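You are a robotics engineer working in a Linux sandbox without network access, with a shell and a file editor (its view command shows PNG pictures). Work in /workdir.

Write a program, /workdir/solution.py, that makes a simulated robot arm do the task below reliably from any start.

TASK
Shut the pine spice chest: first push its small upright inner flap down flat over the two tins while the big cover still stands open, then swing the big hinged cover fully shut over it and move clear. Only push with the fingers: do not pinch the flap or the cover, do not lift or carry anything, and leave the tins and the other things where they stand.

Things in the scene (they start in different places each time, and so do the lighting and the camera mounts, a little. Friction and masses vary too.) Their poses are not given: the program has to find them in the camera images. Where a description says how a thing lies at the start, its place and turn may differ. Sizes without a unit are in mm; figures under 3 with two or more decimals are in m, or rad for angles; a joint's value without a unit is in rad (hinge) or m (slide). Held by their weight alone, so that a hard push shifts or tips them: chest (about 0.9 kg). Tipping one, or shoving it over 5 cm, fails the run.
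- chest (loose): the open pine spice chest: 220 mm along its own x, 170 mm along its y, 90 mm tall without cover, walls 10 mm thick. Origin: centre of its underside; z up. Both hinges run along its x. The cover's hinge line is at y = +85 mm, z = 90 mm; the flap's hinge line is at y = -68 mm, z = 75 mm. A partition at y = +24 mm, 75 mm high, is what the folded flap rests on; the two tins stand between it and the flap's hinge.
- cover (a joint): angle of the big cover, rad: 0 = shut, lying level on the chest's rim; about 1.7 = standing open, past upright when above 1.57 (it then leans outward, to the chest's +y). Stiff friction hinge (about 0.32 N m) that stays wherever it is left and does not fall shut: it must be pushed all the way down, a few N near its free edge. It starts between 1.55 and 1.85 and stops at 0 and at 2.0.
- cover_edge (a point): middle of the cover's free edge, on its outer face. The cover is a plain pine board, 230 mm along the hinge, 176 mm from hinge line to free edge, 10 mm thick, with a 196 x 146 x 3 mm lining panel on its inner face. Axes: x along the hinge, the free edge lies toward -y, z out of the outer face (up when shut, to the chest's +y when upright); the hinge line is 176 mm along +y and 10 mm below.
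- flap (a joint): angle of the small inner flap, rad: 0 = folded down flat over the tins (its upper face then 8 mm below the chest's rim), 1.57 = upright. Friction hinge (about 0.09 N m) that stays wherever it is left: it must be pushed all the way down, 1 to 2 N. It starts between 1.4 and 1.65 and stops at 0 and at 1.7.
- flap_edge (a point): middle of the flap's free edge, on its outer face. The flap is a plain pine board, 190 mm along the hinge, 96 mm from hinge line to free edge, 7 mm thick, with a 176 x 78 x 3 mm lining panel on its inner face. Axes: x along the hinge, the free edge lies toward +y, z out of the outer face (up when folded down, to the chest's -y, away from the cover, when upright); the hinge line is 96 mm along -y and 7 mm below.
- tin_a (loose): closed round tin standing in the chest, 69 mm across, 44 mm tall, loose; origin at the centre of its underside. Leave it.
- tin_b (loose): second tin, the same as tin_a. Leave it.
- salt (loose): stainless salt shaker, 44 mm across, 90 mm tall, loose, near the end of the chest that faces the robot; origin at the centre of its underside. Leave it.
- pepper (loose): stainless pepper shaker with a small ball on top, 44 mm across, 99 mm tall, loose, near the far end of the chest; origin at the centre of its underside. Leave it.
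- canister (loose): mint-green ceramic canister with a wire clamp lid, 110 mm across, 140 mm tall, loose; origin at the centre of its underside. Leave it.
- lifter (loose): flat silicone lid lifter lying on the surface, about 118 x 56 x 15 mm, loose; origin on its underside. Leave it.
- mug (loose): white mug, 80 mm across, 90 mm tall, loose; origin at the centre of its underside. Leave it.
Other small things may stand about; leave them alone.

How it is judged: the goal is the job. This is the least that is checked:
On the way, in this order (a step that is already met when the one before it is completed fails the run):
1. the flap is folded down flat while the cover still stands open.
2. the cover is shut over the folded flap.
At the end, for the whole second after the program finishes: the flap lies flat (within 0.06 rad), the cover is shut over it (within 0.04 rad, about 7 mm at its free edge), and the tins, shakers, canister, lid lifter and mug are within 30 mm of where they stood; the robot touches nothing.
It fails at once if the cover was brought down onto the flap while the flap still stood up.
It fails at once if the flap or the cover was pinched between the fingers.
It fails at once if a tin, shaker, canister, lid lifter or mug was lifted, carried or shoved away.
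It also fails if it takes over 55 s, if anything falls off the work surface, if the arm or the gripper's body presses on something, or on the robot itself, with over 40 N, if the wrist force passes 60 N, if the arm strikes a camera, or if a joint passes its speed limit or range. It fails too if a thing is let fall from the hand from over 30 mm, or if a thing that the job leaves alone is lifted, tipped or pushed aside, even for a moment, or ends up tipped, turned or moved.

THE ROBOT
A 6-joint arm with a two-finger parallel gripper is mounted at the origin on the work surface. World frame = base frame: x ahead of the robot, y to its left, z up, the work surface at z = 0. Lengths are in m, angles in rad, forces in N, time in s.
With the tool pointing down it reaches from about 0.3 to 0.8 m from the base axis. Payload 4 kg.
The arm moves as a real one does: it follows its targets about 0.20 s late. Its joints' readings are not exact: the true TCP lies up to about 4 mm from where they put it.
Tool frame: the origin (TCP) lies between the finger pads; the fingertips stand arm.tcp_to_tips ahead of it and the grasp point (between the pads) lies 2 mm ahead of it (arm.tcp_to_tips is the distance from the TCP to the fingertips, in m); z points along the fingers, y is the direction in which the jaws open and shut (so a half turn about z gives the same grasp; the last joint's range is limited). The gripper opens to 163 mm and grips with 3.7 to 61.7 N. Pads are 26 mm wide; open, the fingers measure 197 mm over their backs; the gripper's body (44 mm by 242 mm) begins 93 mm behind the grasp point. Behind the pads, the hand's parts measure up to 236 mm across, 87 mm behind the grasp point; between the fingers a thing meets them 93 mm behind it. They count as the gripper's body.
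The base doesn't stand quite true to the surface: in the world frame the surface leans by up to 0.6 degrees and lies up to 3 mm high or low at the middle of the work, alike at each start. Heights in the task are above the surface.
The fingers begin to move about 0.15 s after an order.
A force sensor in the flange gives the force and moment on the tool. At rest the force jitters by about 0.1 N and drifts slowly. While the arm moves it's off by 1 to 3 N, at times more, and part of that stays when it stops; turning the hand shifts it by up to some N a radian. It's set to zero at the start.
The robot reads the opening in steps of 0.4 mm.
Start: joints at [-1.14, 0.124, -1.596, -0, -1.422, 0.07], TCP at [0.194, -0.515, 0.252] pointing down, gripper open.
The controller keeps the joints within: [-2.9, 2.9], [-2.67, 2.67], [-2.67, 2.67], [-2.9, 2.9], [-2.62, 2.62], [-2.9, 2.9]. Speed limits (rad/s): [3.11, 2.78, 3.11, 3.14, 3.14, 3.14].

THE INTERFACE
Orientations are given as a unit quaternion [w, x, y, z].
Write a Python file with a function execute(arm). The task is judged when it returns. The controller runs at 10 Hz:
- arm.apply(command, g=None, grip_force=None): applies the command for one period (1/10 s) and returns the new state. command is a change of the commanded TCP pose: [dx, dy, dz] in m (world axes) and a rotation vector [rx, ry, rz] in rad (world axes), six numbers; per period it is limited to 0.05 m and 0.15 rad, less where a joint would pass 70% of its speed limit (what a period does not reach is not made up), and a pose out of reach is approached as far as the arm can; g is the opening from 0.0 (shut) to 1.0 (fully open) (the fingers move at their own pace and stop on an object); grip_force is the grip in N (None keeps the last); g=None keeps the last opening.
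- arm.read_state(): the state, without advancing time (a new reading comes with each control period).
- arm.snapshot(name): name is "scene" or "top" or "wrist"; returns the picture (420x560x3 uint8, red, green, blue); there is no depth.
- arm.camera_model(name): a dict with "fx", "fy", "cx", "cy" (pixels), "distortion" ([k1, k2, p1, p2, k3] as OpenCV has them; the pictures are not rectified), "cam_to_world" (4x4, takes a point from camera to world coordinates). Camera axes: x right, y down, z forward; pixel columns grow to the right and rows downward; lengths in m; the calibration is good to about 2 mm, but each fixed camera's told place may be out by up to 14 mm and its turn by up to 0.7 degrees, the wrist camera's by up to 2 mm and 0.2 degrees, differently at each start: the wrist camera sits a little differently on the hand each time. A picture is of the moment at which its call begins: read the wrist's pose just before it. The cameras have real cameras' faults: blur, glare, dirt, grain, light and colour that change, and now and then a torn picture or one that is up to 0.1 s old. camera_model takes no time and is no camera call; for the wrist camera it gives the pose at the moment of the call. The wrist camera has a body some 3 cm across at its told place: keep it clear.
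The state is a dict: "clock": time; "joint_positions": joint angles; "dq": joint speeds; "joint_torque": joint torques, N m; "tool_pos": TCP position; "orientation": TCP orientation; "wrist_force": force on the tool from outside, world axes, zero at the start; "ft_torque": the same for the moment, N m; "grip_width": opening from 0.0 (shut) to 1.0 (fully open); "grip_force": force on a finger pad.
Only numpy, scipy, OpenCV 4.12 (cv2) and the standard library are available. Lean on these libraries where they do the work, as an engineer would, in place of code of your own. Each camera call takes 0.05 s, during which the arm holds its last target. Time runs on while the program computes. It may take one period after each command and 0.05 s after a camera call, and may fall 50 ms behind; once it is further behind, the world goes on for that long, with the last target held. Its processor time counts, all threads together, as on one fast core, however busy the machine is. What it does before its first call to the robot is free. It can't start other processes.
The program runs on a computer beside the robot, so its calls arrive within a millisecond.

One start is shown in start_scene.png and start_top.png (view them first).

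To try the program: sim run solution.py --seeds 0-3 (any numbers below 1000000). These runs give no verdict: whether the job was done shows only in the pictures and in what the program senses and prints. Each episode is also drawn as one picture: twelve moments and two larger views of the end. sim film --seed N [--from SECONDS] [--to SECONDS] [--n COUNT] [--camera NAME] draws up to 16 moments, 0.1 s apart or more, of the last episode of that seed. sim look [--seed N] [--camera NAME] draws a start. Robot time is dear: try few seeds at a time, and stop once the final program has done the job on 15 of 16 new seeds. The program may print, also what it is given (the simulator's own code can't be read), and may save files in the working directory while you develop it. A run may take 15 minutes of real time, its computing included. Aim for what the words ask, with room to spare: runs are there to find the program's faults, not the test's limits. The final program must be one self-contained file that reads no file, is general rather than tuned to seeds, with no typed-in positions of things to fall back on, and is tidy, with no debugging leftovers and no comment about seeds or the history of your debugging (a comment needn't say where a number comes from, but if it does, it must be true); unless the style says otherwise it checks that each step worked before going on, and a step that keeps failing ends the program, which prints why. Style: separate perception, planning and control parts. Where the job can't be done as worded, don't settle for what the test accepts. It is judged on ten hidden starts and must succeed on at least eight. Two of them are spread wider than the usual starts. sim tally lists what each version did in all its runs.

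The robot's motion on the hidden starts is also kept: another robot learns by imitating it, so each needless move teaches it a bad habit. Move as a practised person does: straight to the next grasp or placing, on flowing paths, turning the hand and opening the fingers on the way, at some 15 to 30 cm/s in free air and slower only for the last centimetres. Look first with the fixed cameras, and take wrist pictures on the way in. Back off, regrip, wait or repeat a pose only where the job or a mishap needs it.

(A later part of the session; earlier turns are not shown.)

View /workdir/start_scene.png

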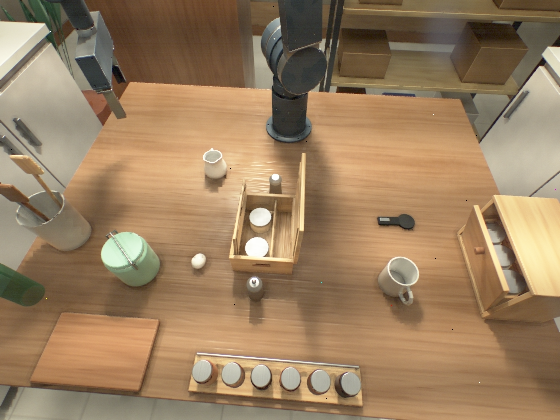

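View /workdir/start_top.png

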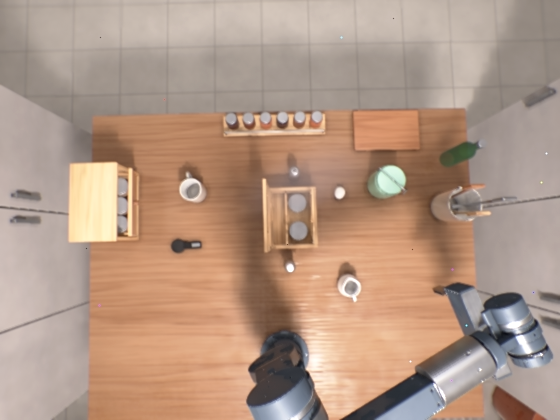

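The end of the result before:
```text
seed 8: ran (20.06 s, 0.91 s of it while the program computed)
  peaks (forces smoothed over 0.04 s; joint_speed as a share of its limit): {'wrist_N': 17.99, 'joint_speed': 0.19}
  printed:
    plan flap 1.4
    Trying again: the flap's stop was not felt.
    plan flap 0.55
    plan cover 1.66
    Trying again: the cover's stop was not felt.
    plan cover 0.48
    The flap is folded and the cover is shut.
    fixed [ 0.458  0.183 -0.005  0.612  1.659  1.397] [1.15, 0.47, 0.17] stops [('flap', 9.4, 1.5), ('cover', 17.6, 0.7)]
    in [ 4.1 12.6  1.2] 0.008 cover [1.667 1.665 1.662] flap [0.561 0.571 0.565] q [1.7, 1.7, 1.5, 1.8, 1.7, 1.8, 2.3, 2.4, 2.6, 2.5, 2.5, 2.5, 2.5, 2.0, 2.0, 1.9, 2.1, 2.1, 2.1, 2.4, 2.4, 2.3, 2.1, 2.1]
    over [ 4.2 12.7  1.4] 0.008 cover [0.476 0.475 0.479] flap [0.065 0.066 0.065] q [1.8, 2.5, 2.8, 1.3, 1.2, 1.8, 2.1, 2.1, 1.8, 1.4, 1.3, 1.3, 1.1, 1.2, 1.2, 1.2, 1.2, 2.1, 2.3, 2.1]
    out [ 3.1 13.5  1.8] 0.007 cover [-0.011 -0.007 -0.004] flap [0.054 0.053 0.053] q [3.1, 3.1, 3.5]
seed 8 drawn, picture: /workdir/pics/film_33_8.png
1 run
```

```bash
cd /workdir; cat solution.py
```

```text
"""Shut the spice chest: fold its flap down, then swing its cover over it, pushing with shut fingers.

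Perception fits an edge model of the chest to the two fixed cameras, then to wrist pictures taken on the move.
Planning lays out, in the chest's frame, one flowing fingertip path for each lid.
Control follows the paths, feels for each lid's stop and checks the outcome.
"""
from dataclasses import dataclass
from itertools import product

import cv2
import numpy as np
from scipy.interpolate import BPoly
from scipy.spatial.transform import Rotation, Slerp

cv2.setNumThreads(1)

UP = np.array([0.0, 0.0, 1.0])
ATTEMPTS = 3


class StepFailed(Exception):
    """A step did not work; the message says why."""


# ---------------------------------------------------------------------------
# The chest, from its description (m, rad)
# ---------------------------------------------------------------------------

HALF_X, HALF_Y, RIM, WALL = 0.110, 0.085, 0.090, 0.010
PARTITION_Y, PARTITION_Z = 0.024, 0.075

# A chest state is the vector [x, y, z, yaw, cover angle, flap angle].
Z, YAW, COVER_ANGLE, FLAP_ANGLE = 2, 3, 4, 5


@dataclass(frozen=True)
class Lid:
    """A board hinged along the chest's x."""
    name: str
    index: int          # of its angle in a chest state
    hinge_y: float
    hinge_z: float
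    side: int           # sign of y from the hinge to the free edge when shut
    half_width: float
    length: float
    thickness: float
    start_range: tuple
    shut_within: float

    def axes(self, angle):
        """Unit vectors in the chest's frame: hinge to free edge, and out of the outer face."""
        c, s = np.cos(angle), np.sin(angle)
        return np.array([0, self.side * c, s]), np.array([0, -self.side * s, c])

    def frame(self, angle):
        """Board (x, along, out) to chest coordinates, as a matrix and an origin."""
        return np.column_stack([[1, 0, 0], *self.axes(angle)]), np.array([0, self.hinge_y, self.hinge_z])

    def point(self, angle, along, out):
        axes, origin = self.frame(angle)
        return origin + axes @ [0, along, out]


COVER = Lid("cover", COVER_ANGLE, 0.085, 0.090, -1, 0.115, 0.176, 0.010, (1.55, 1.85), 0.04)
FLAP = Lid("flap", FLAP_ANGLE, -0.068, 0.075, 1, 0.095, 0.096, 0.007, (1.40, 1.65), 0.06)


def yaw_matrix(yaw):
    c, s = np.cos(yaw), np.sin(yaw)
    return np.array([[c, -s, 0], [s, c, 0], [0, 0, 1]])


def part_frames(chest):
    """World frames (matrices, origins) of the body, the cover and the flap."""
    turn = yaw_matrix(chest[YAW])
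    local = [(np.eye(3), np.zeros(3)), COVER.frame(chest[COVER_ANGLE]), FLAP.frame(chest[FLAP_ANGLE])]
    return np.array([turn @ m for m, _ in local]), np.array([chest[:3] + turn @ o for _, o in local])


# ---------------------------------------------------------------------------
# Perception
# ---------------------------------------------------------------------------

MIN_PIECES = 28         # visible edge pieces needed for a fit
SURE_QUALITY = 0.75     # of a fit to the fixed cameras that needs no second opinion
LEAST_QUALITY = 0.45    # of any fit that is used at all


class View:
    """One picture, undistorted and in log colour, with its pinhole camera."""

    def __init__(self, picture, model):
        self.K = np.array([[model["fx"], 0, model["cx"]], [0, model["fy"], model["cy"]], [0, 0, 1]])
        pose = np.asarray(model["cam_to_world"])
        self.eye = pose[:3, 3]
        self.P = self.K @ np.linalg.inv(pose)[:3]
        picture = cv2.undistort(picture, self.K, np.asarray(model["distortion"], float))
        self.colour = cv2.log(cv2.GaussianBlur(picture.astype(np.float32), (0, 0), 0.7) + 20)
        self.grey = self.colour.mean(axis=2)

    def project(self, points):
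        h = points @ self.P[:, :3].T + self.P[:, 3]
        return h[..., :2] / np.maximum(h[..., 2:], 1e-3)


class EdgeModel:
    """The chest's edges, cut into short pieces, and the boards that can hide them."""

    PIECE = 0.028

    def __init__(self):
        inner_x, inner_y = HALF_X - WALL, HALF_Y - WALL
        self.solids, pieces = [], []

        def box_edges(part, low, high, keep=lambda axis, corner: True, hollow=False):
            for axis in range(3):
                others = [a for a in range(3) if a != axis]
                for signs in product((-1, 1), repeat=2):
                    start, normals = np.array(low, float), np.zeros((2, 3))
                    for k, (a, sign) in enumerate(zip(others, signs)):
                        start[a] = high[a] if sign > 0 else low[a]
                        normals[k, a] = -sign if hollow and a != 2 else sign
                    length = high[axis] - low[axis]
                    if length > self.PIECE and keep(axis, start):
                        count = round(length / self.PIECE)
                        step = np.eye(3)[axis] * length / count
                        pieces.extend((part, start + (i + 0.5) * step, step / 2, normals) for i in range(count))

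        def on_top(height):
            return lambda axis, corner: axis != 2 and corner[2] == height

        box_edges(0, (-HALF_X, -HALF_Y, 0), (HALF_X, HALF_Y, RIM))
        box_edges(0, (-inner_x, -inner_y, 0), (inner_x, inner_y, RIM), on_top(RIM), hollow=True)
        partition = (-inner_x, PARTITION_Y - 0.003, 0), (inner_x, PARTITION_Y + 0.003, PARTITION_Z)
        box_edges(0, *partition, on_top(PARTITION_Z))
        self.solids += [(0, *partition),
                        (0, (-HALF_X, -HALF_Y, 0), (-inner_x, HALF_Y, RIM)),
                        (0, (inner_x, -HALF_Y, 0), (HALF_X, HALF_Y, RIM)),
                        (0, (-HALF_X, -HALF_Y, 0), (HALF_X, -inner_y, RIM)),
                        (0, (-HALF_X, inner_y, 0), (HALF_X, HALF_Y, RIM)),
                        (0, (-HALF_X, -HALF_Y, 0), (HALF_X, HALF_Y, WALL))]
        for part, lid in ((1, COVER), (2, FLAP)):
            board = (-lid.half_width, 0, 0), (lid.half_width, lid.length, lid.thickness)
            box_edges(part, *board)
            self.solids.append((part, *board))
        self.part, self.middle, self.half, self.normals = (np.array(c) for c in zip(*pieces))

    def place(self, chest):
        """World middles, half-length vectors and adjoining face normals of all pieces."""
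        axes, origins = part_frames(chest)
        axes = axes[self.part]
        return (np.einsum("nij,nj->ni", axes, self.middle) + origins[self.part],
                np.einsum("nij,nj->ni", axes, self.half), np.einsum("nij,nkj->nki", axes, self.normals))

    def visible(self, chest, eye, points):
        """Which points have a line of sight to the eye that passes through no board."""
        axes, origins = part_frames(chest)
        seen = np.ones(len(points), bool)
        for part, low, high in self.solids:
            start = (points - origins[part]) @ axes[part]
            ray = (eye - points) @ axes[part] + 1e-9
            t0, t1 = (np.add(low, 2e-4) - start) / ray, (np.subtract(high, 2e-4) - start) / ray
            enter, leave = np.minimum(t0, t1).max(axis=1), np.maximum(t0, t1).min(axis=1)
            seen &= ~((enter < leave) & (leave > 0))
        return seen


MODEL = EdgeModel()


class EdgeEvidence:
    """How well a view's edges back chest states near a given one.

    The contrast across each visible piece is measured once, for a range of
    sideways shifts in the picture (`reach` px each way, smoothed over `blur` px);
    a nearby state is then scored by look-up.
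    """

    STEP = 0.5          # px between the shifts
    CONTRAST = 0.04     # log-brightness step per px that counts as half an edge

    def __init__(self, view, chest, reach, blur, hidden=None):
        middle, half, normals = MODEL.place(chest)
        centre = view.project(middle)
        along = (view.project(middle + half) - view.project(middle - half)) / 2
        size = np.linalg.norm(along, axis=1)
        height, width = view.grey.shape
        use = (MODEL.visible(chest, view.eye, middle) & (size > 1.5)
               & np.all((centre > 8) & (centre < [width - 8, height - 8]), axis=1))
        if hidden is not None:
            use &= ~hidden(centre)
        self.count = int(use.sum())
        if not self.count:
            return
        middle, normals, centre, along = middle[use], normals[use], centre[use], along[use]
        across = along[:, ::-1] * [-1, 1] / size[use, None]

        # Sideways shift of each piece, in px, per unit of each state variable.
        self.jacobian = np.column_stack([
            np.sum((view.project(MODEL.place(chest + 1e-4 * unit)[0][use]) - centre) * across, axis=1) / 1e-4
            for unit in np.eye(6)]).astype(np.float32)

        self.zero = int(reach / self.STEP)
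        shifts = np.arange(-self.zero - 2, self.zero + 3) * self.STEP
        grid = (centre[:, None, None] + np.linspace(-0.85, 0.85, 7)[:, None, None] * along[:, None, None]
                + shifts[:, None] * across[:, None, None]).astype(np.float32)
        samples = cv2.remap(view.colour, grid.reshape(-1, len(shifts), 2), None, cv2.INTER_LINEAR,
                            borderMode=cv2.BORDER_REPLICATE)
        profile = samples.reshape(self.count, 7, len(shifts), 3).mean(axis=1)
        slope = (profile[:, 4:] - profile[:, :-4]) / (4 * self.STEP)
        strength = np.sqrt(np.mean(slope ** 2, axis=2))

        # A face that looks upward is lit best, so it should be the brighter side of its edges.
        top = np.argmax(normals[:, :, 2], axis=1)
        rows = np.arange(self.count)
        lit = (normals[rows, top, 2] > 0.85)
        inward = view.project(middle - 0.002 * normals[rows, 1 - top]) - centre
        polarity = np.sign(np.sum(inward * across, axis=1)) * lit
        strength[polarity[:, None] * slope.mean(axis=2) < 0] *= 0.35
        response = strength / (strength + self.CONTRAST)
        self.response = (response * np.where(lit, 1.0, 0.6)[:, None]).astype(np.float32)
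        sigma = blur / self.STEP
        self.blurred = cv2.GaussianBlur(self.response, (2 * int(2.5 * sigma) + 1, 1), sigma)

    def support(self, changes):
        """Response of each piece (columns) under each change of state (rows)."""
        column = changes.astype(np.float32) @ self.jacobian.T / self.STEP + self.zero
        row = np.broadcast_to(np.arange(self.count, dtype=np.float32), column.shape)
        return cv2.remap(self.blurred, column, np.ascontiguousarray(row), cv2.INTER_LINEAR,
                         borderMode=cv2.BORDER_CONSTANT, borderValue=float(self.response.mean()))

    def quality(self, change):
        """How far the response on the edges exceeds that around them, as a share of the latter."""
        return float(self.support(change[None]).mean() / (self.response.mean() + 0.01) - 1)


def maximise(score, spread, rng, rounds=9, samples=500):
    """Cross-entropy search for the change, starting from none, that scores best."""
    mean, root = np.zeros(len(spread)), np.diag(spread)
    for _ in range(rounds):
        trial = mean + rng.standard_normal((samples, len(spread))) @ root.T
        trial[0] = mean
        elite = trial[np.argsort(score(trial))[-samples // 12:]]
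        root = np.linalg.cholesky(0.75 * np.cov(elite.T) + 0.25 * root @ root.T + 1e-14 * np.eye(len(spread)))
        mean = elite.mean(axis=0)
    return mean


def strip_search(views, count):
    """Rough chest states, best first, from the bright top strips of its upright boards.

    Each strip lies at a known height, so in a picture warped onto that height
    and turned to the chest's yaw it is a level or upright ridge at a known offset.
    """
    cell, cells, centre = 0.004, 200, np.array([0.55, 0.0])     # the window covers the arm's reach ahead

    def ridges(view, yaw, height, length, lengthwise):
        to_world = np.zeros((4, 3))
        to_world[:2, :2] = yaw_matrix(yaw)[:2, :2] * cell
        to_world[:, 2] = *(centre - to_world[:2, :2] @ [cells / 2, cells / 2]), height, 1
        plane = cv2.warpPerspective(view.grey, view.P @ to_world, (cells, cells),
                                    flags=cv2.INTER_LINEAR | cv2.WARP_INVERSE_MAP, borderMode=cv2.BORDER_REPLICATE)
        plane = plane if lengthwise else plane.T
        plane = cv2.blur(plane, (7, 1))
        above, below = plane - np.roll(plane, 2, 0), plane - np.roll(plane, -2, 0)
        ridge = np.maximum(np.minimum(above, below) + 0.25 * np.maximum(above, below), 0)
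        ridge = cv2.blur(ridge / (ridge + 0.08), (int(length / cell) | 1, 1))
        return ridge if lengthwise else ridge.T

    def at(image, dx, dy, slack_y=0.0):
        image = cv2.dilate(image, np.ones((2 * round(slack_y / cell) + 1, 1), np.uint8))
        return np.roll(image, (-round(dy / cell), -round(dx / cell)), (0, 1))

    def lid_strip(view, yaw, lid):
        ends = np.array([lid.point(a, lid.length, lid.thickness / 2) for a in lid.start_range])
        return at(ridges(view, yaw, ends[:, 2].mean(), 2 * lid.half_width, True),
                  0, ends[:, 1].mean(), np.ptp(ends[:, 1]) / 2 + cell)

    found, margin = [], round(HALF_X / cell)
    for yaw in np.radians(np.arange(-88, 89, 4)):
        total = 0
        for view in views:
            ends = cv2.dilate(ridges(view, yaw, RIM, 2 * HALF_Y, False), np.ones((1, 2), np.uint8))
            score = (1.3 * lid_strip(view, yaw, COVER) + lid_strip(view, yaw, FLAP)
                     + at(ends, HALF_X - WALL / 2, 0) + at(ends, WALL / 2 - HALF_X, 0)
                     + 0.7 * at(ridges(view, yaw, PARTITION_Z, 2 * HALF_X, True), 0, PARTITION_Y, cell))
            total = total + score / 2 + cv2.dilate(score, np.ones((9, 9), np.uint8))   # the cameras disagree a little
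        _, best, _, spot = cv2.minMaxLoc(total[margin:-margin, margin:-margin])
        place = centre + yaw_matrix(yaw)[:2, :2] @ (np.add(spot, margin) - cells / 2) * cell
        found.append((best, np.array([*place, 0, yaw, np.mean(COVER.start_range), np.mean(FLAP.start_range)])))
    chosen = []
    for best, chest in sorted(found, key=lambda f: -f[0]):
        if all(np.linalg.norm(chest[:2] - c[:2]) > 0.03 or abs(chest[YAW] - c[YAW]) > 0.15 for c in chosen):
            chosen.append(chest)
    return chosen[:count]


def fit_fixed(views, chest, rng):
    """Refine a rough state in the fixed views. Returns the quality of the fit and the state.

    The cameras' places are told only roughly, so each view gets its own position of the chest;
    yaw and the lids' angles are common to all.
    """
    states = np.tile(chest, (len(views), 1))
    own = np.array([[3 + 3 * k, 4 + 3 * k, 5 + 3 * k, 0, 1, 2] for k in range(len(views))])
    spread = np.array([0.025, 0.10, 0.09] + [0.009, 0.009, 0.005] * len(views))

    def score(trial):
        total = 0
        for e, state, columns in zip(evidence, states, own):
            moved = state + trial[:, columns]
            total = total + e.support(trial[:, columns]).sum(axis=1) - 0.5 * (moved[:, Z] / 0.007) ** 2
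            for lid in (COVER, FLAP):
                angle = moved[:, lid.index]
< truncated lines 315-412 >
... was felt to stop, which also tells the chest's height."""
        self.chest[lid.index] = 0.0
        self.chest[Z] += height_error
        self.adopt(self.chest, (0.003, 0.003, 0.0002))

    def seen_ajar(self, lid):
        """Whether the wrist pictures since a lid was pushed all show that it is not shut."""
        return len(self.sightings) >= 2 and all(s[lid.index] > lid.shut_within for s in self.sightings)

    def resurvey(self, lid):
        """Find the chest again from above after a mishap that may have left a lid at any angle."""
        view, fits = self.view("wrist"), []
        for angle in np.arange(0, lid.start_range[1] + 0.2, 0.15):
            guess = self.chest.copy()
            guess[lid.index] = angle
            fits.append(fit_wrist(view, guess, self.SPREAD * [2, 2, 1.5, 3, 2, 2], self.rng))
        quality, chest = max(fits, key=lambda fit: fit[0])
        if quality < LEAST_QUALITY:
            raise StepFailed("the wrist camera does not show the chest")
        self.sure = True
        self.adopt(chest, (0.003, 0.003, 0.002))


# ---------------------------------------------------------------------------
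# Planning: fingertip paths in the chest's frame
# ---------------------------------------------------------------------------

FREE_SPEED, TURN_SPEED, ACCELERATION = 0.28, 0.9, 0.6
CONTACT_SPEED = 0.055       # on meeting a lid
CREEP_SPEED = 0.008         # on meeting a lid's stop, which is rigid
OVERTRAVEL = 0.008          # how far past the expected stop the fingers feel for it
TIP_HALF_WIDTH = 0.013
CLEAR_HEIGHT = RIM + COVER.length + 0.04

SHOULDER = np.array([0.0, 0.0, 0.297])
WRIST_TO_TIPS = 0.343
EASY_REACH = (0.36, 0.82)   # shoulder-to-wrist distances with the elbow neither folded nor straight
EASY_TWIST = 2.65           # of the hand from the arm's plane, short of the last joint's limit


@dataclass(frozen=True)
class Stroke:
    """How a lid is pushed.

    The fingertips' leading edge slides towards the hinge as the lid falls, so
    that friction presses the chest onto the table and does not lift it.
    """
    lid: Lid
    radii: tuple    # from the hinge to the contact, when open and when shut
    tilt: float     # of the hand at first contact; it comes upright as the lid falls
    speed: float
    creep: float    # distance before the expected stop that is taken at creeping speed


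FLAP_STROKE = Stroke(FLAP, (0.080, 0.077), np.radians(16), 0.12, 0.003)
COVER_STROKE = Stroke(COVER, (0.158, 0.138), 0.0, 0.18, 0.0015)


def hand_turn(tilt):
    """Hand pointing down, its broad side along the hinges and its camera at -y; `tilt` points it towards +y."""
    down = Rotation.from_matrix([[0, -1, 0], [-1, 0, 0], [0, 0, -1]])
    return Rotation.from_rotvec(np.multiply.outer(tilt, [1, 0, 0])) * down


def bezier(points, count=70):
    return BPoly(np.array(points)[:, None], [0, 1])(np.linspace(0, 1, count))


def ease(fraction):
    fraction = np.clip(fraction, 0, 1)
    return fraction ** 2 * (3 - 2 * fraction)


class Path:
    """Fingertip poses, timed to keep within speed and acceleration limits from rest to rest."""

    def __init__(self, tips, turns, speeds):
        steps = np.linalg.norm(np.diff(tips, axis=0), axis=1) + 1e-9
        turning = (turns[1:] * turns[:-1].inv()).magnitude() + 1e-9
        speeds = np.minimum(speeds, np.r_[0, TURN_SPEED * steps[1:] / turning[1:], 0])
        for i in range(len(steps)):
            speeds[i + 1] = min(speeds[i + 1], np.sqrt(speeds[i] ** 2 + 2 * ACCELERATION * steps[i]))
        for i in reversed(range(len(steps))):
            speeds[i] = min(speeds[i], np.sqrt(speeds[i + 1] ** 2 + 2 * ACCELERATION * steps[i]))
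        self.times = np.r_[0, np.cumsum(2 * steps / (speeds[1:] + speeds[:-1]))]
        self.duration = self.times[-1]
        self.tips, self.turns = tips, Slerp(self.times, turns)
        self.contact_time = None

    def at(self, time):
        time = min(time, self.duration)
        return np.array([np.interp(time, self.times, c) for c in self.tips.T]), self.turns(time)


def tip_on_lid(lid, angle, radius, tilt):
    """Middle of the fingertips when they touch the lid's outer face `radius` from its hinge."""
    overhang = max(0.0, angle - np.pi / 2 - lid.side * tilt)    # a lid leaning back meets the fingers' flank first
    contact = lid.point(angle, radius, lid.thickness + (lid.length - radius) * np.tan(overhang))
    return contact - lid.side * TIP_HALF_WIDTH * np.array([0, np.cos(tilt), np.sin(tilt)])


def plan_push(stroke, angle, tip, turn):
    """From the hand's pose over the lid's free edge onto its outer face, round its hinge and down to its stop."""
    lid = stroke.lid
    angles = np.linspace(1, 0, 80) ** 1.5 * max(angle, 0.15)
    openness = angles / max(angle, lid.start_range[0])
    tilts = stroke.tilt * openness
    arc = np.array([tip_on_lid(lid, a, np.interp(o ** 2, [0, 1], stroke.radii[::-1]), t)
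                    for a, o, t in zip(angles, openness, tilts)])
    press = np.r_[arc, arc[-1] - np.outer(np.linspace(0, OVERTRAVEL, 9)[1:], UP)]
    tilts = np.r_[tilts, np.zeros(len(press) - len(arc))]
    travelled = np.linalg.norm(press - arc[0], axis=1)
    to_creep = np.maximum(np.linalg.norm(press - arc[-1], axis=1) * (press[:, 2] > arc[-1, 2]) - stroke.creep, 0)
    press_speeds = np.minimum(np.clip(4 * travelled, CONTACT_SPEED, stroke.speed), CREEP_SPEED + 4 * to_creep)

    standoff = arc[0] + 0.05 * lid.axes(angles[0])[1] + 0.012 * UP     # sloping in keeps above things beside the chest
    above = standoff + 0.105 * UP
    if tip[2] < lid.point(angle, lid.length, 0)[2]:     # starting below the lid's edge: climb first
        lead = [[*tip[:2], above[2] - 0.07], [*(0.8 * tip[:2] + 0.2 * above[:2]), above[2]]]
    else:
        lead = [(tip + above) / 2]
    approach = bezier([tip, *lead, above, standoff, arc[0]])[:-1]
    gone = np.r_[0, np.cumsum(np.linalg.norm(np.diff(approach, axis=0), axis=1))]
    approach_turns = Slerp([0, 1], Rotation.concatenate([turn, hand_turn(tilts[0])]))(ease(gone / (0.8 * gone[-1])))
    approach_speeds = np.clip(CONTACT_SPEED + 2 * (gone[-1] - gone - 0.008), CONTACT_SPEED, FREE_SPEED)

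    path = Path(np.r_[approach, press], Rotation.concatenate([approach_turns, hand_turn(tilts)]),
                np.r_[approach_speeds, press_speeds])
    path.contact_time = path.times[len(approach)]
    return path


def plan_lift(tip, turn, end):
    """Straight up off whatever is touched, then on to `end` with the hand upright."""
    corner = [*tip[:2], end[2]]
    tips = bezier([tip, corner, corner, end])
    turns = Slerp([0, 1], Rotation.concatenate([turn, hand_turn(0.0)]))(ease(np.linspace(0, 1, len(tips))))
    return Path(tips, turns, np.full(len(tips), FREE_SPEED))


def soft_excess(value, softness):
    return softness * np.logaddexp(0, value / softness)


def within_reach(tip, turn):
    """Lean and twist the hand about its tips (world frame) where the arm would else near its limits."""
    distance = np.linalg.norm(tip - turn.apply(WRIST_TO_TIPS * UP) - SHOULDER)
    excess = soft_excess(distance - EASY_REACH[1], 0.015) - soft_excess(EASY_REACH[0] - distance, 0.015)
    turn = Rotation.from_rotvec(np.cross(tip, UP) / np.linalg.norm(tip[:2]) * excess / WRIST_TO_TIPS) * turn

    wrist, heading = tip - turn.apply(WRIST_TO_TIPS * UP), turn.apply([1, 0, 0])
    twist = (np.arctan2(wrist[1], wrist[0]) - np.arctan2(heading[1], heading[0]) + np.pi / 2) % (2 * np.pi) - np.pi / 2
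    return turn * Rotation.from_rotvec(-soft_excess(twist - EASY_TWIST, 0.03) * UP)


# ---------------------------------------------------------------------------
# Control
# ---------------------------------------------------------------------------

PERIOD = 0.1
MAX_STEP, MAX_TURN = 0.049, 0.148   # per command
STOP_FORCE = 7.0                    # upward force that shows a lid to be on its stop
BUMP_FORCE = 14.0                   # sudden force that no push on a lid needs
STOP_TOLERANCE = 0.006              # how far above its expected height a stop may be felt
GRIP_FORCE = 10.0                   # holds the empty fingers together
GLANCE_INTERVAL = 0.24              # s between wrist pictures


def limited(vector, size):
    return vector * min(1.0, size / (np.linalg.norm(vector) + 1e-12))


class Hand:
    """Moves the shut fingers along paths given in the chest's frame, and feels the wrist force."""

    def __init__(self, arm, chest):
        self.arm = arm
        self.state = arm.read_state()
        self.frame = chest[:4].copy()
        self.sent_position = np.array(self.state["tool_pos"])
        self.sent_turn = Rotation.from_quat(self.state["orientation"], scalar_first=True)
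        self.tip, self.turn = self.measured()
        self.forces = [np.array(self.state["wrist_force"])]
        self.drift = np.zeros(3)

    def measured(self):
        """The fingertips' pose in the chest's frame."""
        turn = Rotation.from_quat(self.state["orientation"], scalar_first=True)
        to_chest = Rotation.from_rotvec(-self.frame[YAW] * UP)
        tip = self.state["tool_pos"] + turn.apply(self.arm.tcp_to_tips * UP)
        return to_chest.apply(tip - self.frame[:3]), to_chest * turn

    def sudden_force(self):
        """The wrist force less its recent level, which takes out the sensor's drift."""
        return self.forces[-1] - np.median(self.forces[-9:], axis=0)

    def command(self, tip, turn, chest):
        """One period towards a pose; the frame glides to the newest estimate so that updates cause no jump."""
        self.frame[:3] += limited(chest[:3] - self.frame[:3], 0.004)
        self.frame[YAW] += np.clip(chest[YAW] - self.frame[YAW], -0.01, 0.01)
        self.tip, self.turn = tip, turn
        to_world = Rotation.from_rotvec(self.frame[YAW] * UP)
        tip = self.frame[:3] + to_world.apply(tip)
        turn = within_reach(tip, to_world * turn)
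        step = limited(tip - turn.apply(self.arm.tcp_to_tips * UP) - self.sent_position, MAX_STEP)
        twist = limited((turn * self.sent_turn.inv()).as_rotvec(), MAX_TURN)
        before, self.state = self.state, self.arm.apply(np.r_[step, twist], 0.0, GRIP_FORCE)
        self.drift = (self.state["tool_pos"] - before["tool_pos"]) * PERIOD / (self.state["clock"] - before["clock"])
        self.sent_position += step
        self.sent_turn = Rotation.from_rotvec(twist) * self.sent_turn
        self.forces.append(np.array(self.state["wrist_force"]))

    def follow(self, path, perception):
        """Send the path period by period, yielding the path time after each; time spent on pictures counts."""
        time, clock = 0.0, self.arm.read_state()["clock"] - PERIOD
        while time < path.duration:
            now = self.arm.read_state()["clock"]
            time, clock = time + np.clip(now - clock, PERIOD, 1.6 * PERIOD), now
            self.command(*path.at(time), perception.chest)
            yield time

    def ease_off(self):
        """Take the target back to just above where the tips are, ending a press."""
        self.tip = self.measured()[0] + 0.001 * UP


class Job:
    """The task's steps, each checked and tried again if need be."""

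    def __init__(self, arm):
        self.perception = Perception(arm)
        self.perception.find_chest()
        self.hand = Hand(arm, self.perception.chest)
        self.last_glance = -np.inf

    def glance(self):
        if self.hand.state["clock"] - self.last_glance >= GLANCE_INTERVAL:
            self.last_glance = self.hand.state["clock"]
            self.perception.glance(self.hand.drift)

    def push(self, stroke, watch):
        """Push a lid until its stop is felt; `watch(time to contact)` is called on the way in."""
        hand, perception, lid = self.hand, self.perception, stroke.lid
        path = plan_push(stroke, perception.chest[lid.index], hand.tip, hand.turn)
        stop_height = lid.hinge_z + lid.thickness
        for time in hand.follow(path, perception):
            force, above_stop = hand.sudden_force(), hand.measured()[0][2] - stop_height
            if time > path.contact_time and above_stop < STOP_TOLERANCE and force[2] > STOP_FORCE:
                hand.ease_off()
                perception.note_shut(lid, above_stop)
                return
            if time > 0.5 and np.linalg.norm(force) > BUMP_FORCE:
                hand.ease_off()
                raise StepFailed(f"the fingers were blocked while pushing the {lid.name}")
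            if time < path.contact_time:
                watch(path.contact_time - time)
        raise StepFailed(f"the {lid.name}'s stop was not felt")

    def fold_flap(self):
        def watch(time_left):
            if time_left < 1.3:
                self.glance()
            if time_left < 0.3 and not self.perception.sure:
                raise StepFailed("the wrist camera does not confirm the chest's place")

        self.push(FLAP_STROKE, watch)

    def flap_seen_up(self):
        """The flap can be judged only while the cover stands open."""
        return self.perception.chest[COVER_ANGLE] > 1.3 and self.perception.seen_ajar(FLAP)

    def shut_cover(self):
        def watch(time_left):
            if len(self.perception.sightings) < 3 and time_left > 0.5:
                if self.hand.measured()[0][2] > RIM + 0.04:
                    self.glance()
            elif self.flap_seen_up():
                raise StepFailed("the flap does not lie flat")

        self.push(COVER_STROKE, watch)

    def move_clear(self):
        hand = self.hand
        for _ in hand.follow(plan_lift(hand.tip, hand.turn, hand.tip + 0.13 * UP), self.perception):
            if hand.measured()[0][2] > RIM + 0.025:
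                self.glance()
        if self.perception.seen_ajar(COVER):
            raise StepFailed("the cover is not shut")

    def rise_above_chest(self):
        hand = self.hand
        for _ in hand.follow(plan_lift(hand.tip, hand.turn, np.array([0, -0.02, CLEAR_HEIGHT])), self.perception):
            pass
        for _ in range(3):      # the arm follows late
            hand.command(hand.tip, hand.turn, self.perception.chest)

    def run(self):
        lid, failures = FLAP, {FLAP: 0, COVER: 0}
        while True:
            try:
                if lid is FLAP:
                    self.fold_flap()
                    lid = COVER
                self.shut_cover()
                self.move_clear()
                return
            except StepFailed as failure:
                if self.flap_seen_up():
                    lid = FLAP
                failures[lid] += 1
                self.rise_above_chest()
                if failures[lid] == ATTEMPTS:
                    raise StepFailed(f"{failure}, after {ATTEMPTS} attempts") from failure
                print(f"Trying again: {failure}.")
                self.perception.resurvey(lid)


def execute(arm):
    try:
        Job(arm).run()
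        print("The flap is folded and the cover is shut.")
    except StepFailed as failure:
        print(f"Stopped: {failure}.")
```

```bash
cd /workdir; sim run solution.py --seeds 100-107
```

```text
seed 100: ran (13.41 s, 0.31 s of it while the program computed)
  peaks (forces smoothed over 0.04 s; joint_speed as a share of its limit): {'wrist_N': 18.36, 'joint_speed': 0.3}
  printed:
    The flap is folded and the cover is shut.
seed 101: ran (13.02 s, 0.33 s of it while the program computed)
  peaks (forces smoothed over 0.04 s; joint_speed as a share of its limit): {'wrist_N': 13.58, 'joint_speed': 0.24}
  printed:
    The flap is folded and the cover is shut.
seed 102: ran (13.08 s, 0.33 s of it while the program computed)
  peaks (forces smoothed over 0.04 s; joint_speed as a share of its limit): {'wrist_N': 15.13, 'joint_speed': 0.28}
  printed:
    The flap is folded and the cover is shut.
seed 103: ran (13.27 s, 0.37 s of it while the program computed)
  peaks (forces smoothed over 0.04 s; joint_speed as a share of its limit): {'wrist_N': 14.21, 'joint_speed': 0.18}
  printed:
    The flap is folded and the cover is shut.
seed 104: ran (12.61 s, 0.31 s of it while the program computed)
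  peaks (forces smoothed over 0.04 s; joint_speed as a share of its limit): {'wrist_N': 16.18, 'joint_speed': 0.36}
  printed:
    The flap is folded and the cover is shut.
seed 105: ran (13.22 s, 0.37 s of it while the program computed)
  peaks (forces smoothed over 0.04 s; joint_speed as a share of its limit): {'wrist_N': 17.54, 'joint_speed': 0.24}
  printed:
    The flap is folded and the cover is shut.
seed 106: ran (13.07 s, 0.38 s of it while the program computed)
  peaks (forces smoothed over 0.04 s; joint_speed as a share of its limit): {'wrist_N': 13.53, 'joint_speed': 0.19}
  printed:
    The flap is folded and the cover is shut.
seed 107: ran (12.92 s, 0.37 s of it while the program computed)
  peaks (forces smoothed over 0.04 s; joint_speed as a share of its limit): {'wrist_N': 11.63, 'joint_speed': 0.21}
  printed:
    The flap is folded and the cover is shut.
seed 100 drawn, picture: /workdir/pics/film_41_100.png
seed 101 drawn, picture: /workdir/pics/film_41_101.png
seed 102 drawn, picture: /workdir/pics/film_41_102.png
seed 103 drawn, picture: /workdir/pics/film_41_103.png
seed 104 drawn, picture: /workdir/pics/film_41_104.png
seed 105 drawn, picture: /workdir/pics/film_41_105.png
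seed 106 drawn, picture: /workdir/pics/film_41_106.png
seed 107 drawn, picture: /workdir/pics/film_41_107.png
8 run
```

```bash
cd /workdir; cat > dev/mont.py <<'E'
import cv2,sys,glob,numpy as np
rows=[]
for s in sys.argv[2:]:
    im=cv2.imread(sorted(glob.glob(f'pics/film_*_{s}.png'))[-1])
    f=lambda k: im[225*(k//4):225*(k//4)+225,300*(k%4):300*(k%4)+300]
    c=lambda a: cv2.resize(a[55:205,40:260],(352,240),interpolation=cv2.INTER_CUBIC)
    d=np.clip(cv2.absdiff(f(0),f(11)).astype(int)*4,0,255).astype(np.uint8)
    r=np.hstack([c(f(0)),c(f(6)),c(f(11)),c(d),cv2.resize(im[675:,:600],(320,240))]); cv2.putText(r,s,(5,22),0,.7,(0,255,255),2); rows.append(r)
cv2.imwrite(sys.argv[1],np.vstack(rows))
E
python3 dev/mont.py pics/a.png 100 101 102 103 104 105 106 107
```

View /workdir/pics/a.png

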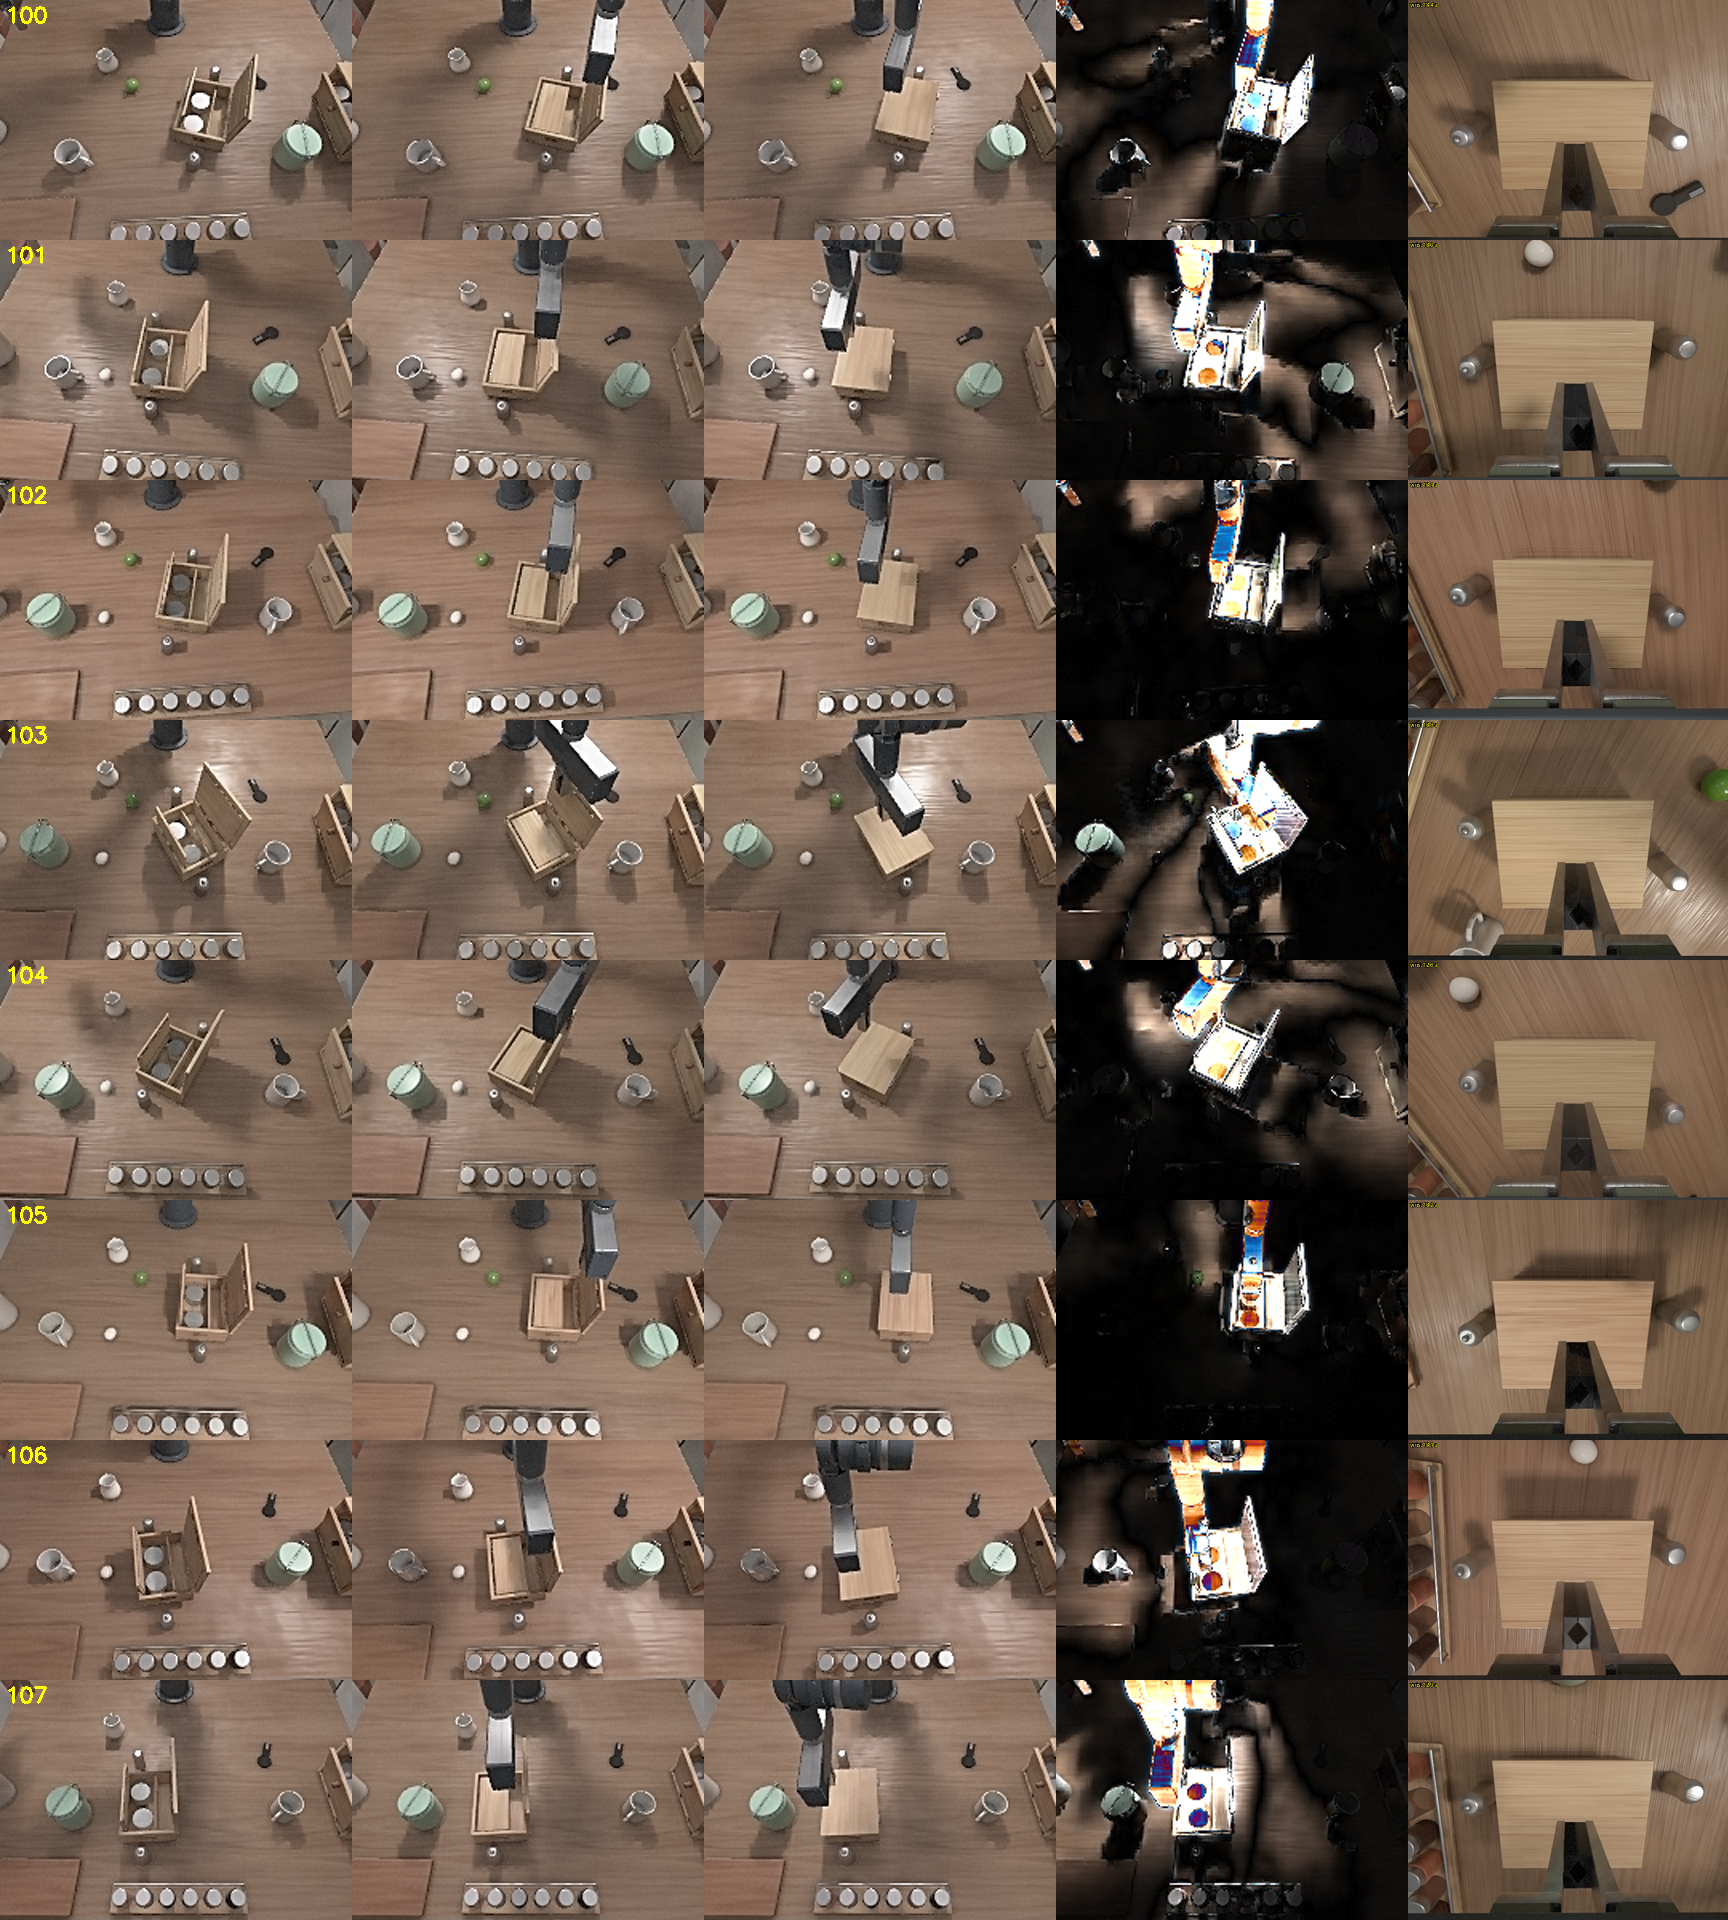

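```bash
cd /workdir; sim run solution.py --seeds 108-115 | grep -v drawn; python3 dev/mont.py pics/a.png 108 109 110 111 112 113 114 115; sim film --seed 103 --from 7.6 --to 10.6 --n 12 --camera scene
```

View /workdir/pics/a.png

```text
seed 108: ran (12.73 s, 0.38 s of it while the program computed)
  peaks (forces smoothed over 0.04 s; joint_speed as a share of its limit): {'wrist_N': 20.09, 'joint_speed': 0.3}
  printed:
    The flap is folded and the cover is shut.
seed 109: ran (13.1 s, 0.35 s of it while the program computed)
  peaks (forces smoothed over 0.04 s; joint_speed as a share of its limit): {'wrist_N': 18.98, 'joint_speed': 0.25}
  printed:
    The flap is folded and the cover is shut.
seed 110: ran (12.84 s, 0.39 s of it while the program computed)
  peaks (forces smoothed over 0.04 s; joint_speed as a share of its limit): {'wrist_N': 14.42, 'joint_speed': 0.18}
  printed:
    The flap is folded and the cover is shut.
seed 111: ran (12.44 s, 0.29 s of it while the program computed)
  peaks (forces smoothed over 0.04 s; joint_speed as a share of its limit): {'wrist_N': 12.99, 'joint_speed': 0.19}
  printed:
    The flap is folded and the cover is shut.
seed 112: ran (12.83 s, 0.33 s of it while the program computed)
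  peaks (forces smoothed over 0.04 s; joint_speed as a share of its limit): {'wrist_N': 12.53, 'joint_speed': 0.32}
  printed:
    The flap is folded and the cover is shut.
seed 113: ran (12.32 s, 0.37 s of it while the program computed)
  peaks (forces smoothed over 0.04 s; joint_speed as a share of its limit): {'wrist_N': 16.91, 'joint_speed': 0.28}
  printed:
    The flap is folded and the cover is shut.
seed 114: ran (12.34 s, 0.34 s of it while the program computed)
  peaks (forces smoothed over 0.04 s; joint_speed as a share of its limit): {'wrist_N': 19.65, 'joint_speed': 0.24}
  printed:
    The flap is folded and the cover is shut.
seed 115: ran (12.8 s, 0.25 s of it while the program computed)
  peaks (forces smoothed over 0.04 s; joint_speed as a share of its limit): {'wrist_N': 12.96, 'joint_speed': 0.17}
  printed:
    The flap is folded and the cover is shut.
8 run
picture: /workdir/pics/part_0_103.png
```

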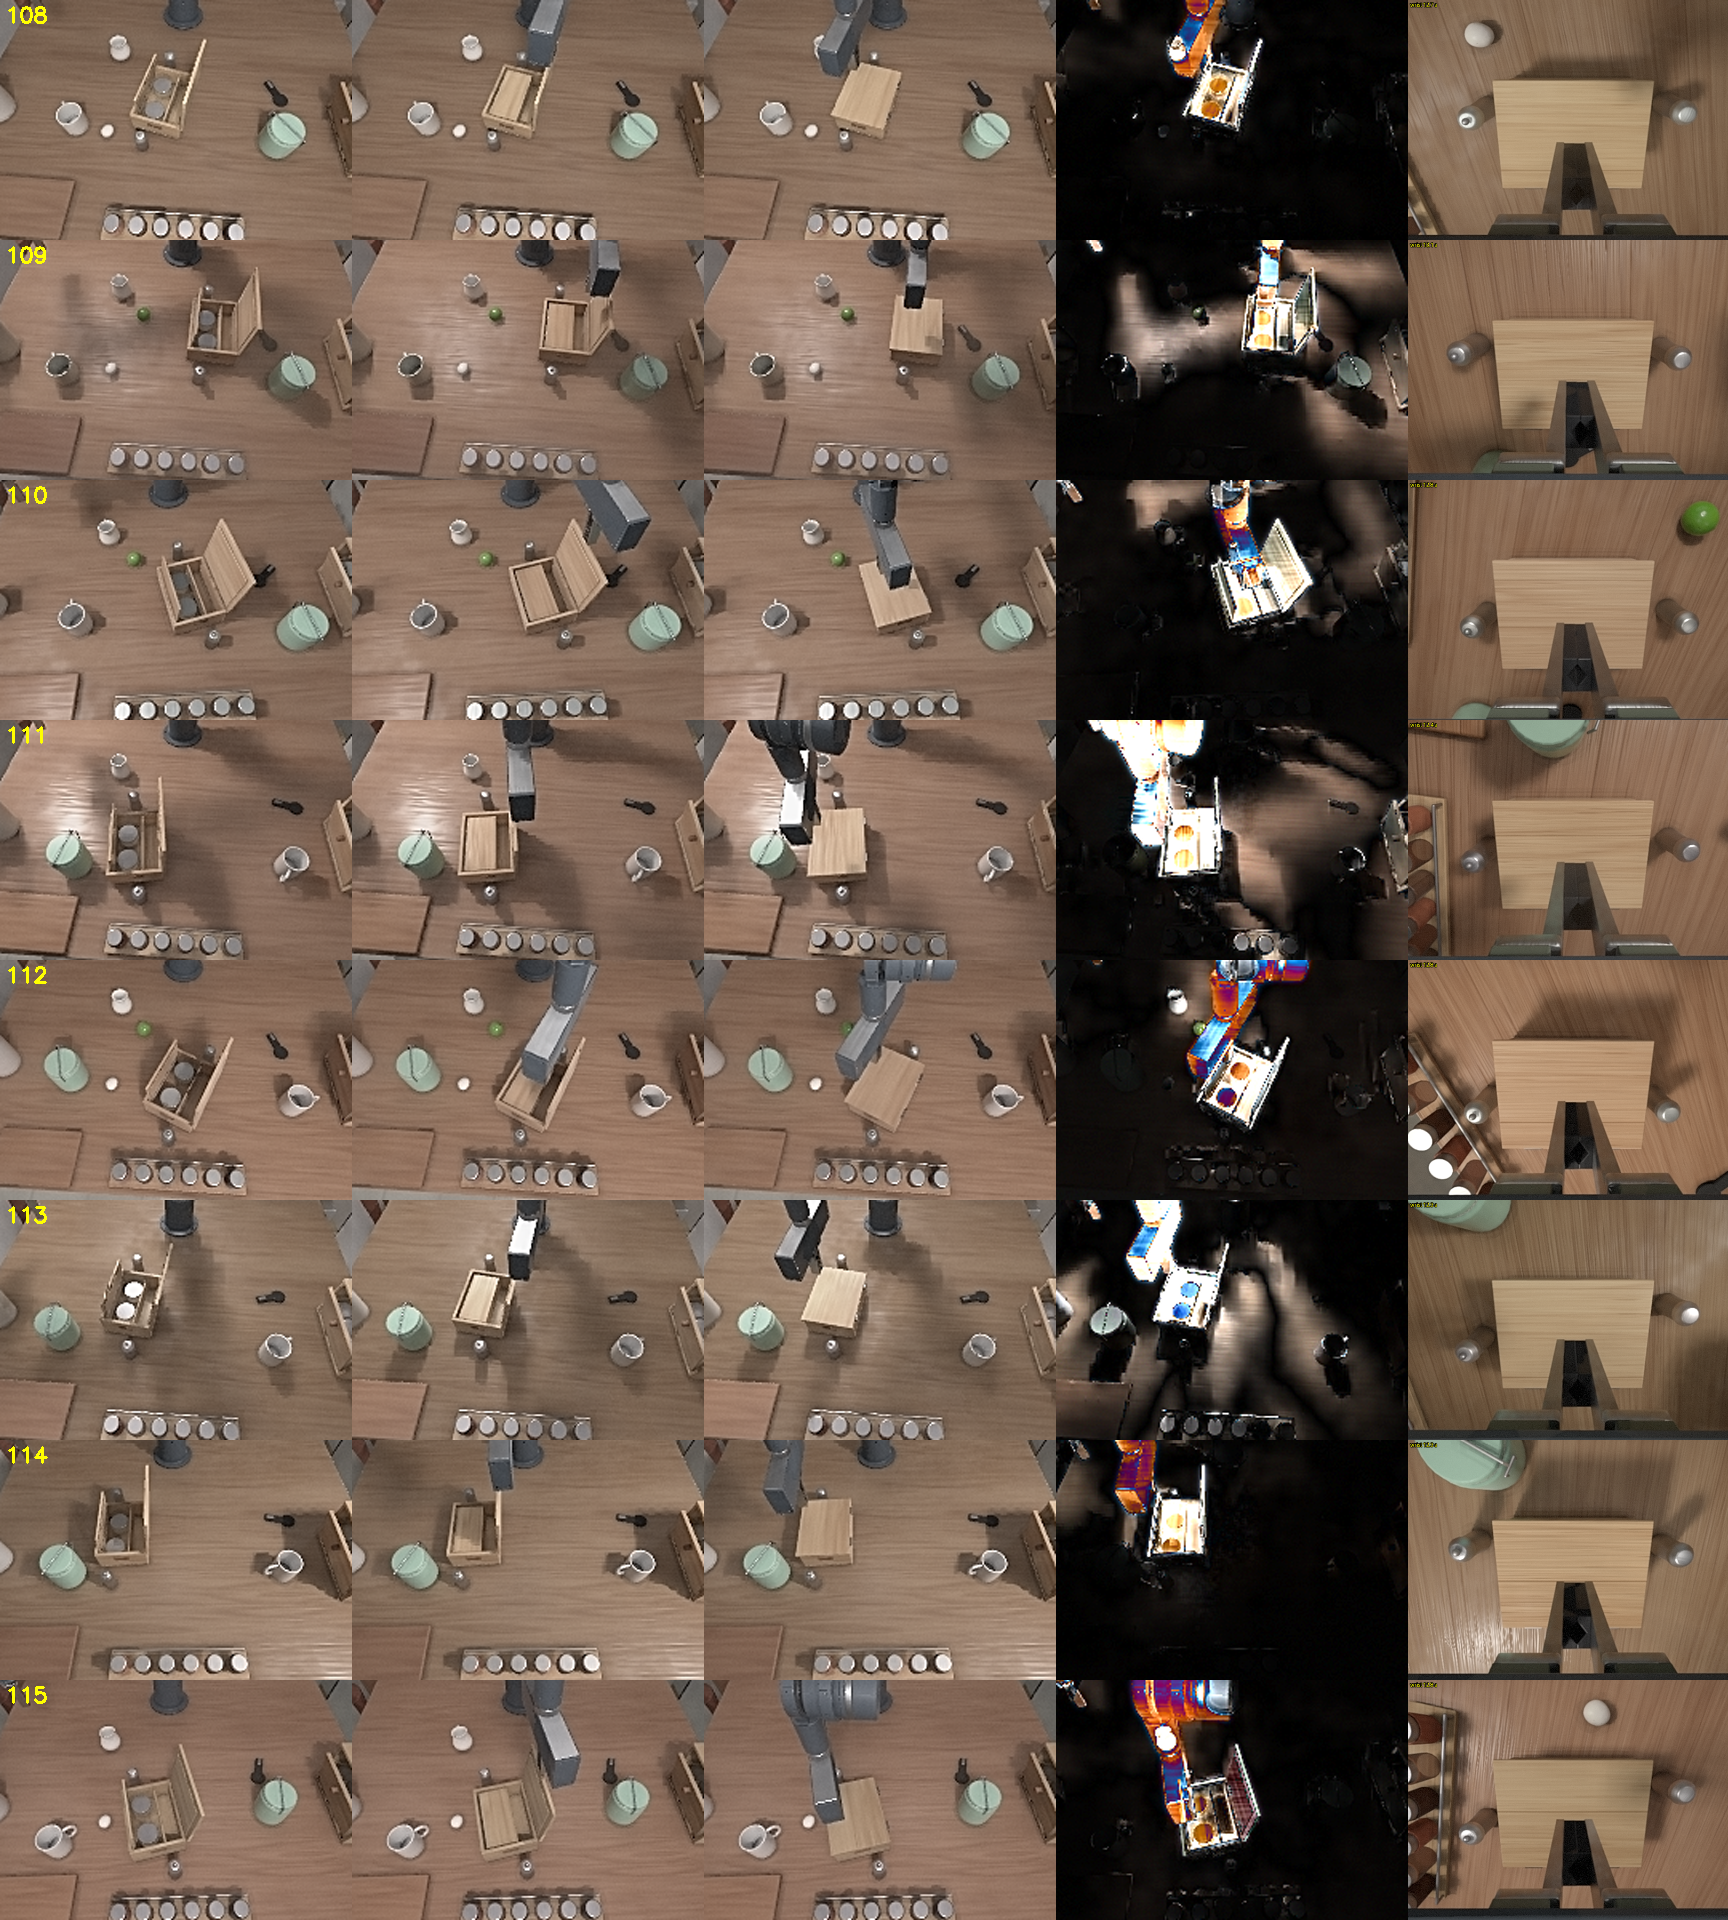

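View /workdir/pics/part_0_103.png

```bash
cd /workdir; sim tally solution.py; grep -n -i -E "seed|pickle|open\(|debug" solution.py; wc -l solution.py
```

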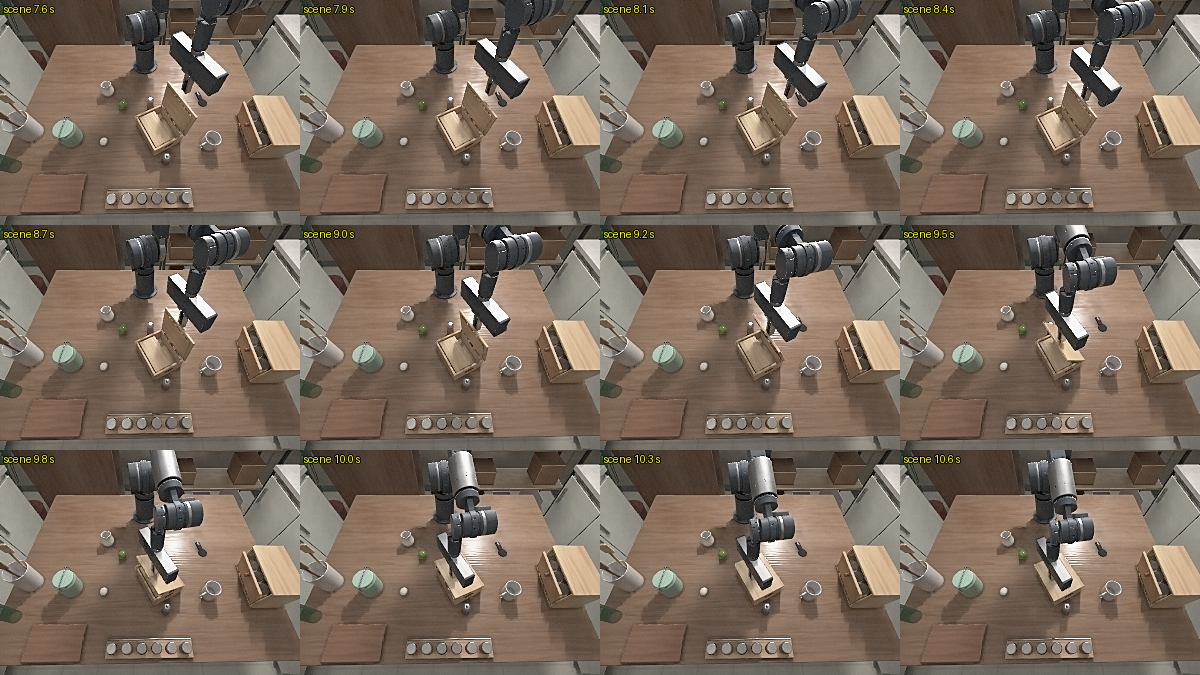

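```text
version 1, dev/cap.py: 2 runs, on seeds 0-1; peak wrist force 0 N, highest fall 0 mm, largest shift of a thing to be left alone 0 mm
version 2, dev/cap.py: 22 runs, on seeds 2-23; peak wrist force 0 N, highest fall 0 mm, largest shift of a thing to be left alone 0 mm
version 3, dev/try0.py: 2 runs, on seeds 0-1; peak wrist force 42 N, highest fall 0 mm, largest shift of a thing to be left alone 1 mm
version 4, dev/try1.py: 3 runs, on seeds 0,11,22; peak wrist force 20 N, highest fall 0 mm, largest shift of a thing to be left alone 2 mm
version 5, dev/try_fault.py: 1 runs, on seeds 8; peak wrist force 14 N, highest fall 0 mm, largest shift of a thing to be left alone 0 mm
version 6, dev/try2.py: 2 runs, on seeds 13,21; peak wrist force 15 N, highest fall 0 mm, largest shift of a thing to be left alone 0 mm
version 7, dev/try_fault.py: 1 runs, on seeds 8; peak wrist force 18 N, highest fall 0 mm, largest shift of a thing to be left alone 0 mm
version 8, solution.py as it stands: 16 runs, on seeds 100-115; peak wrist force 20 N, highest fall 0 mm, largest shift of a thing to be left alone 0 mm
734 solution.py
```

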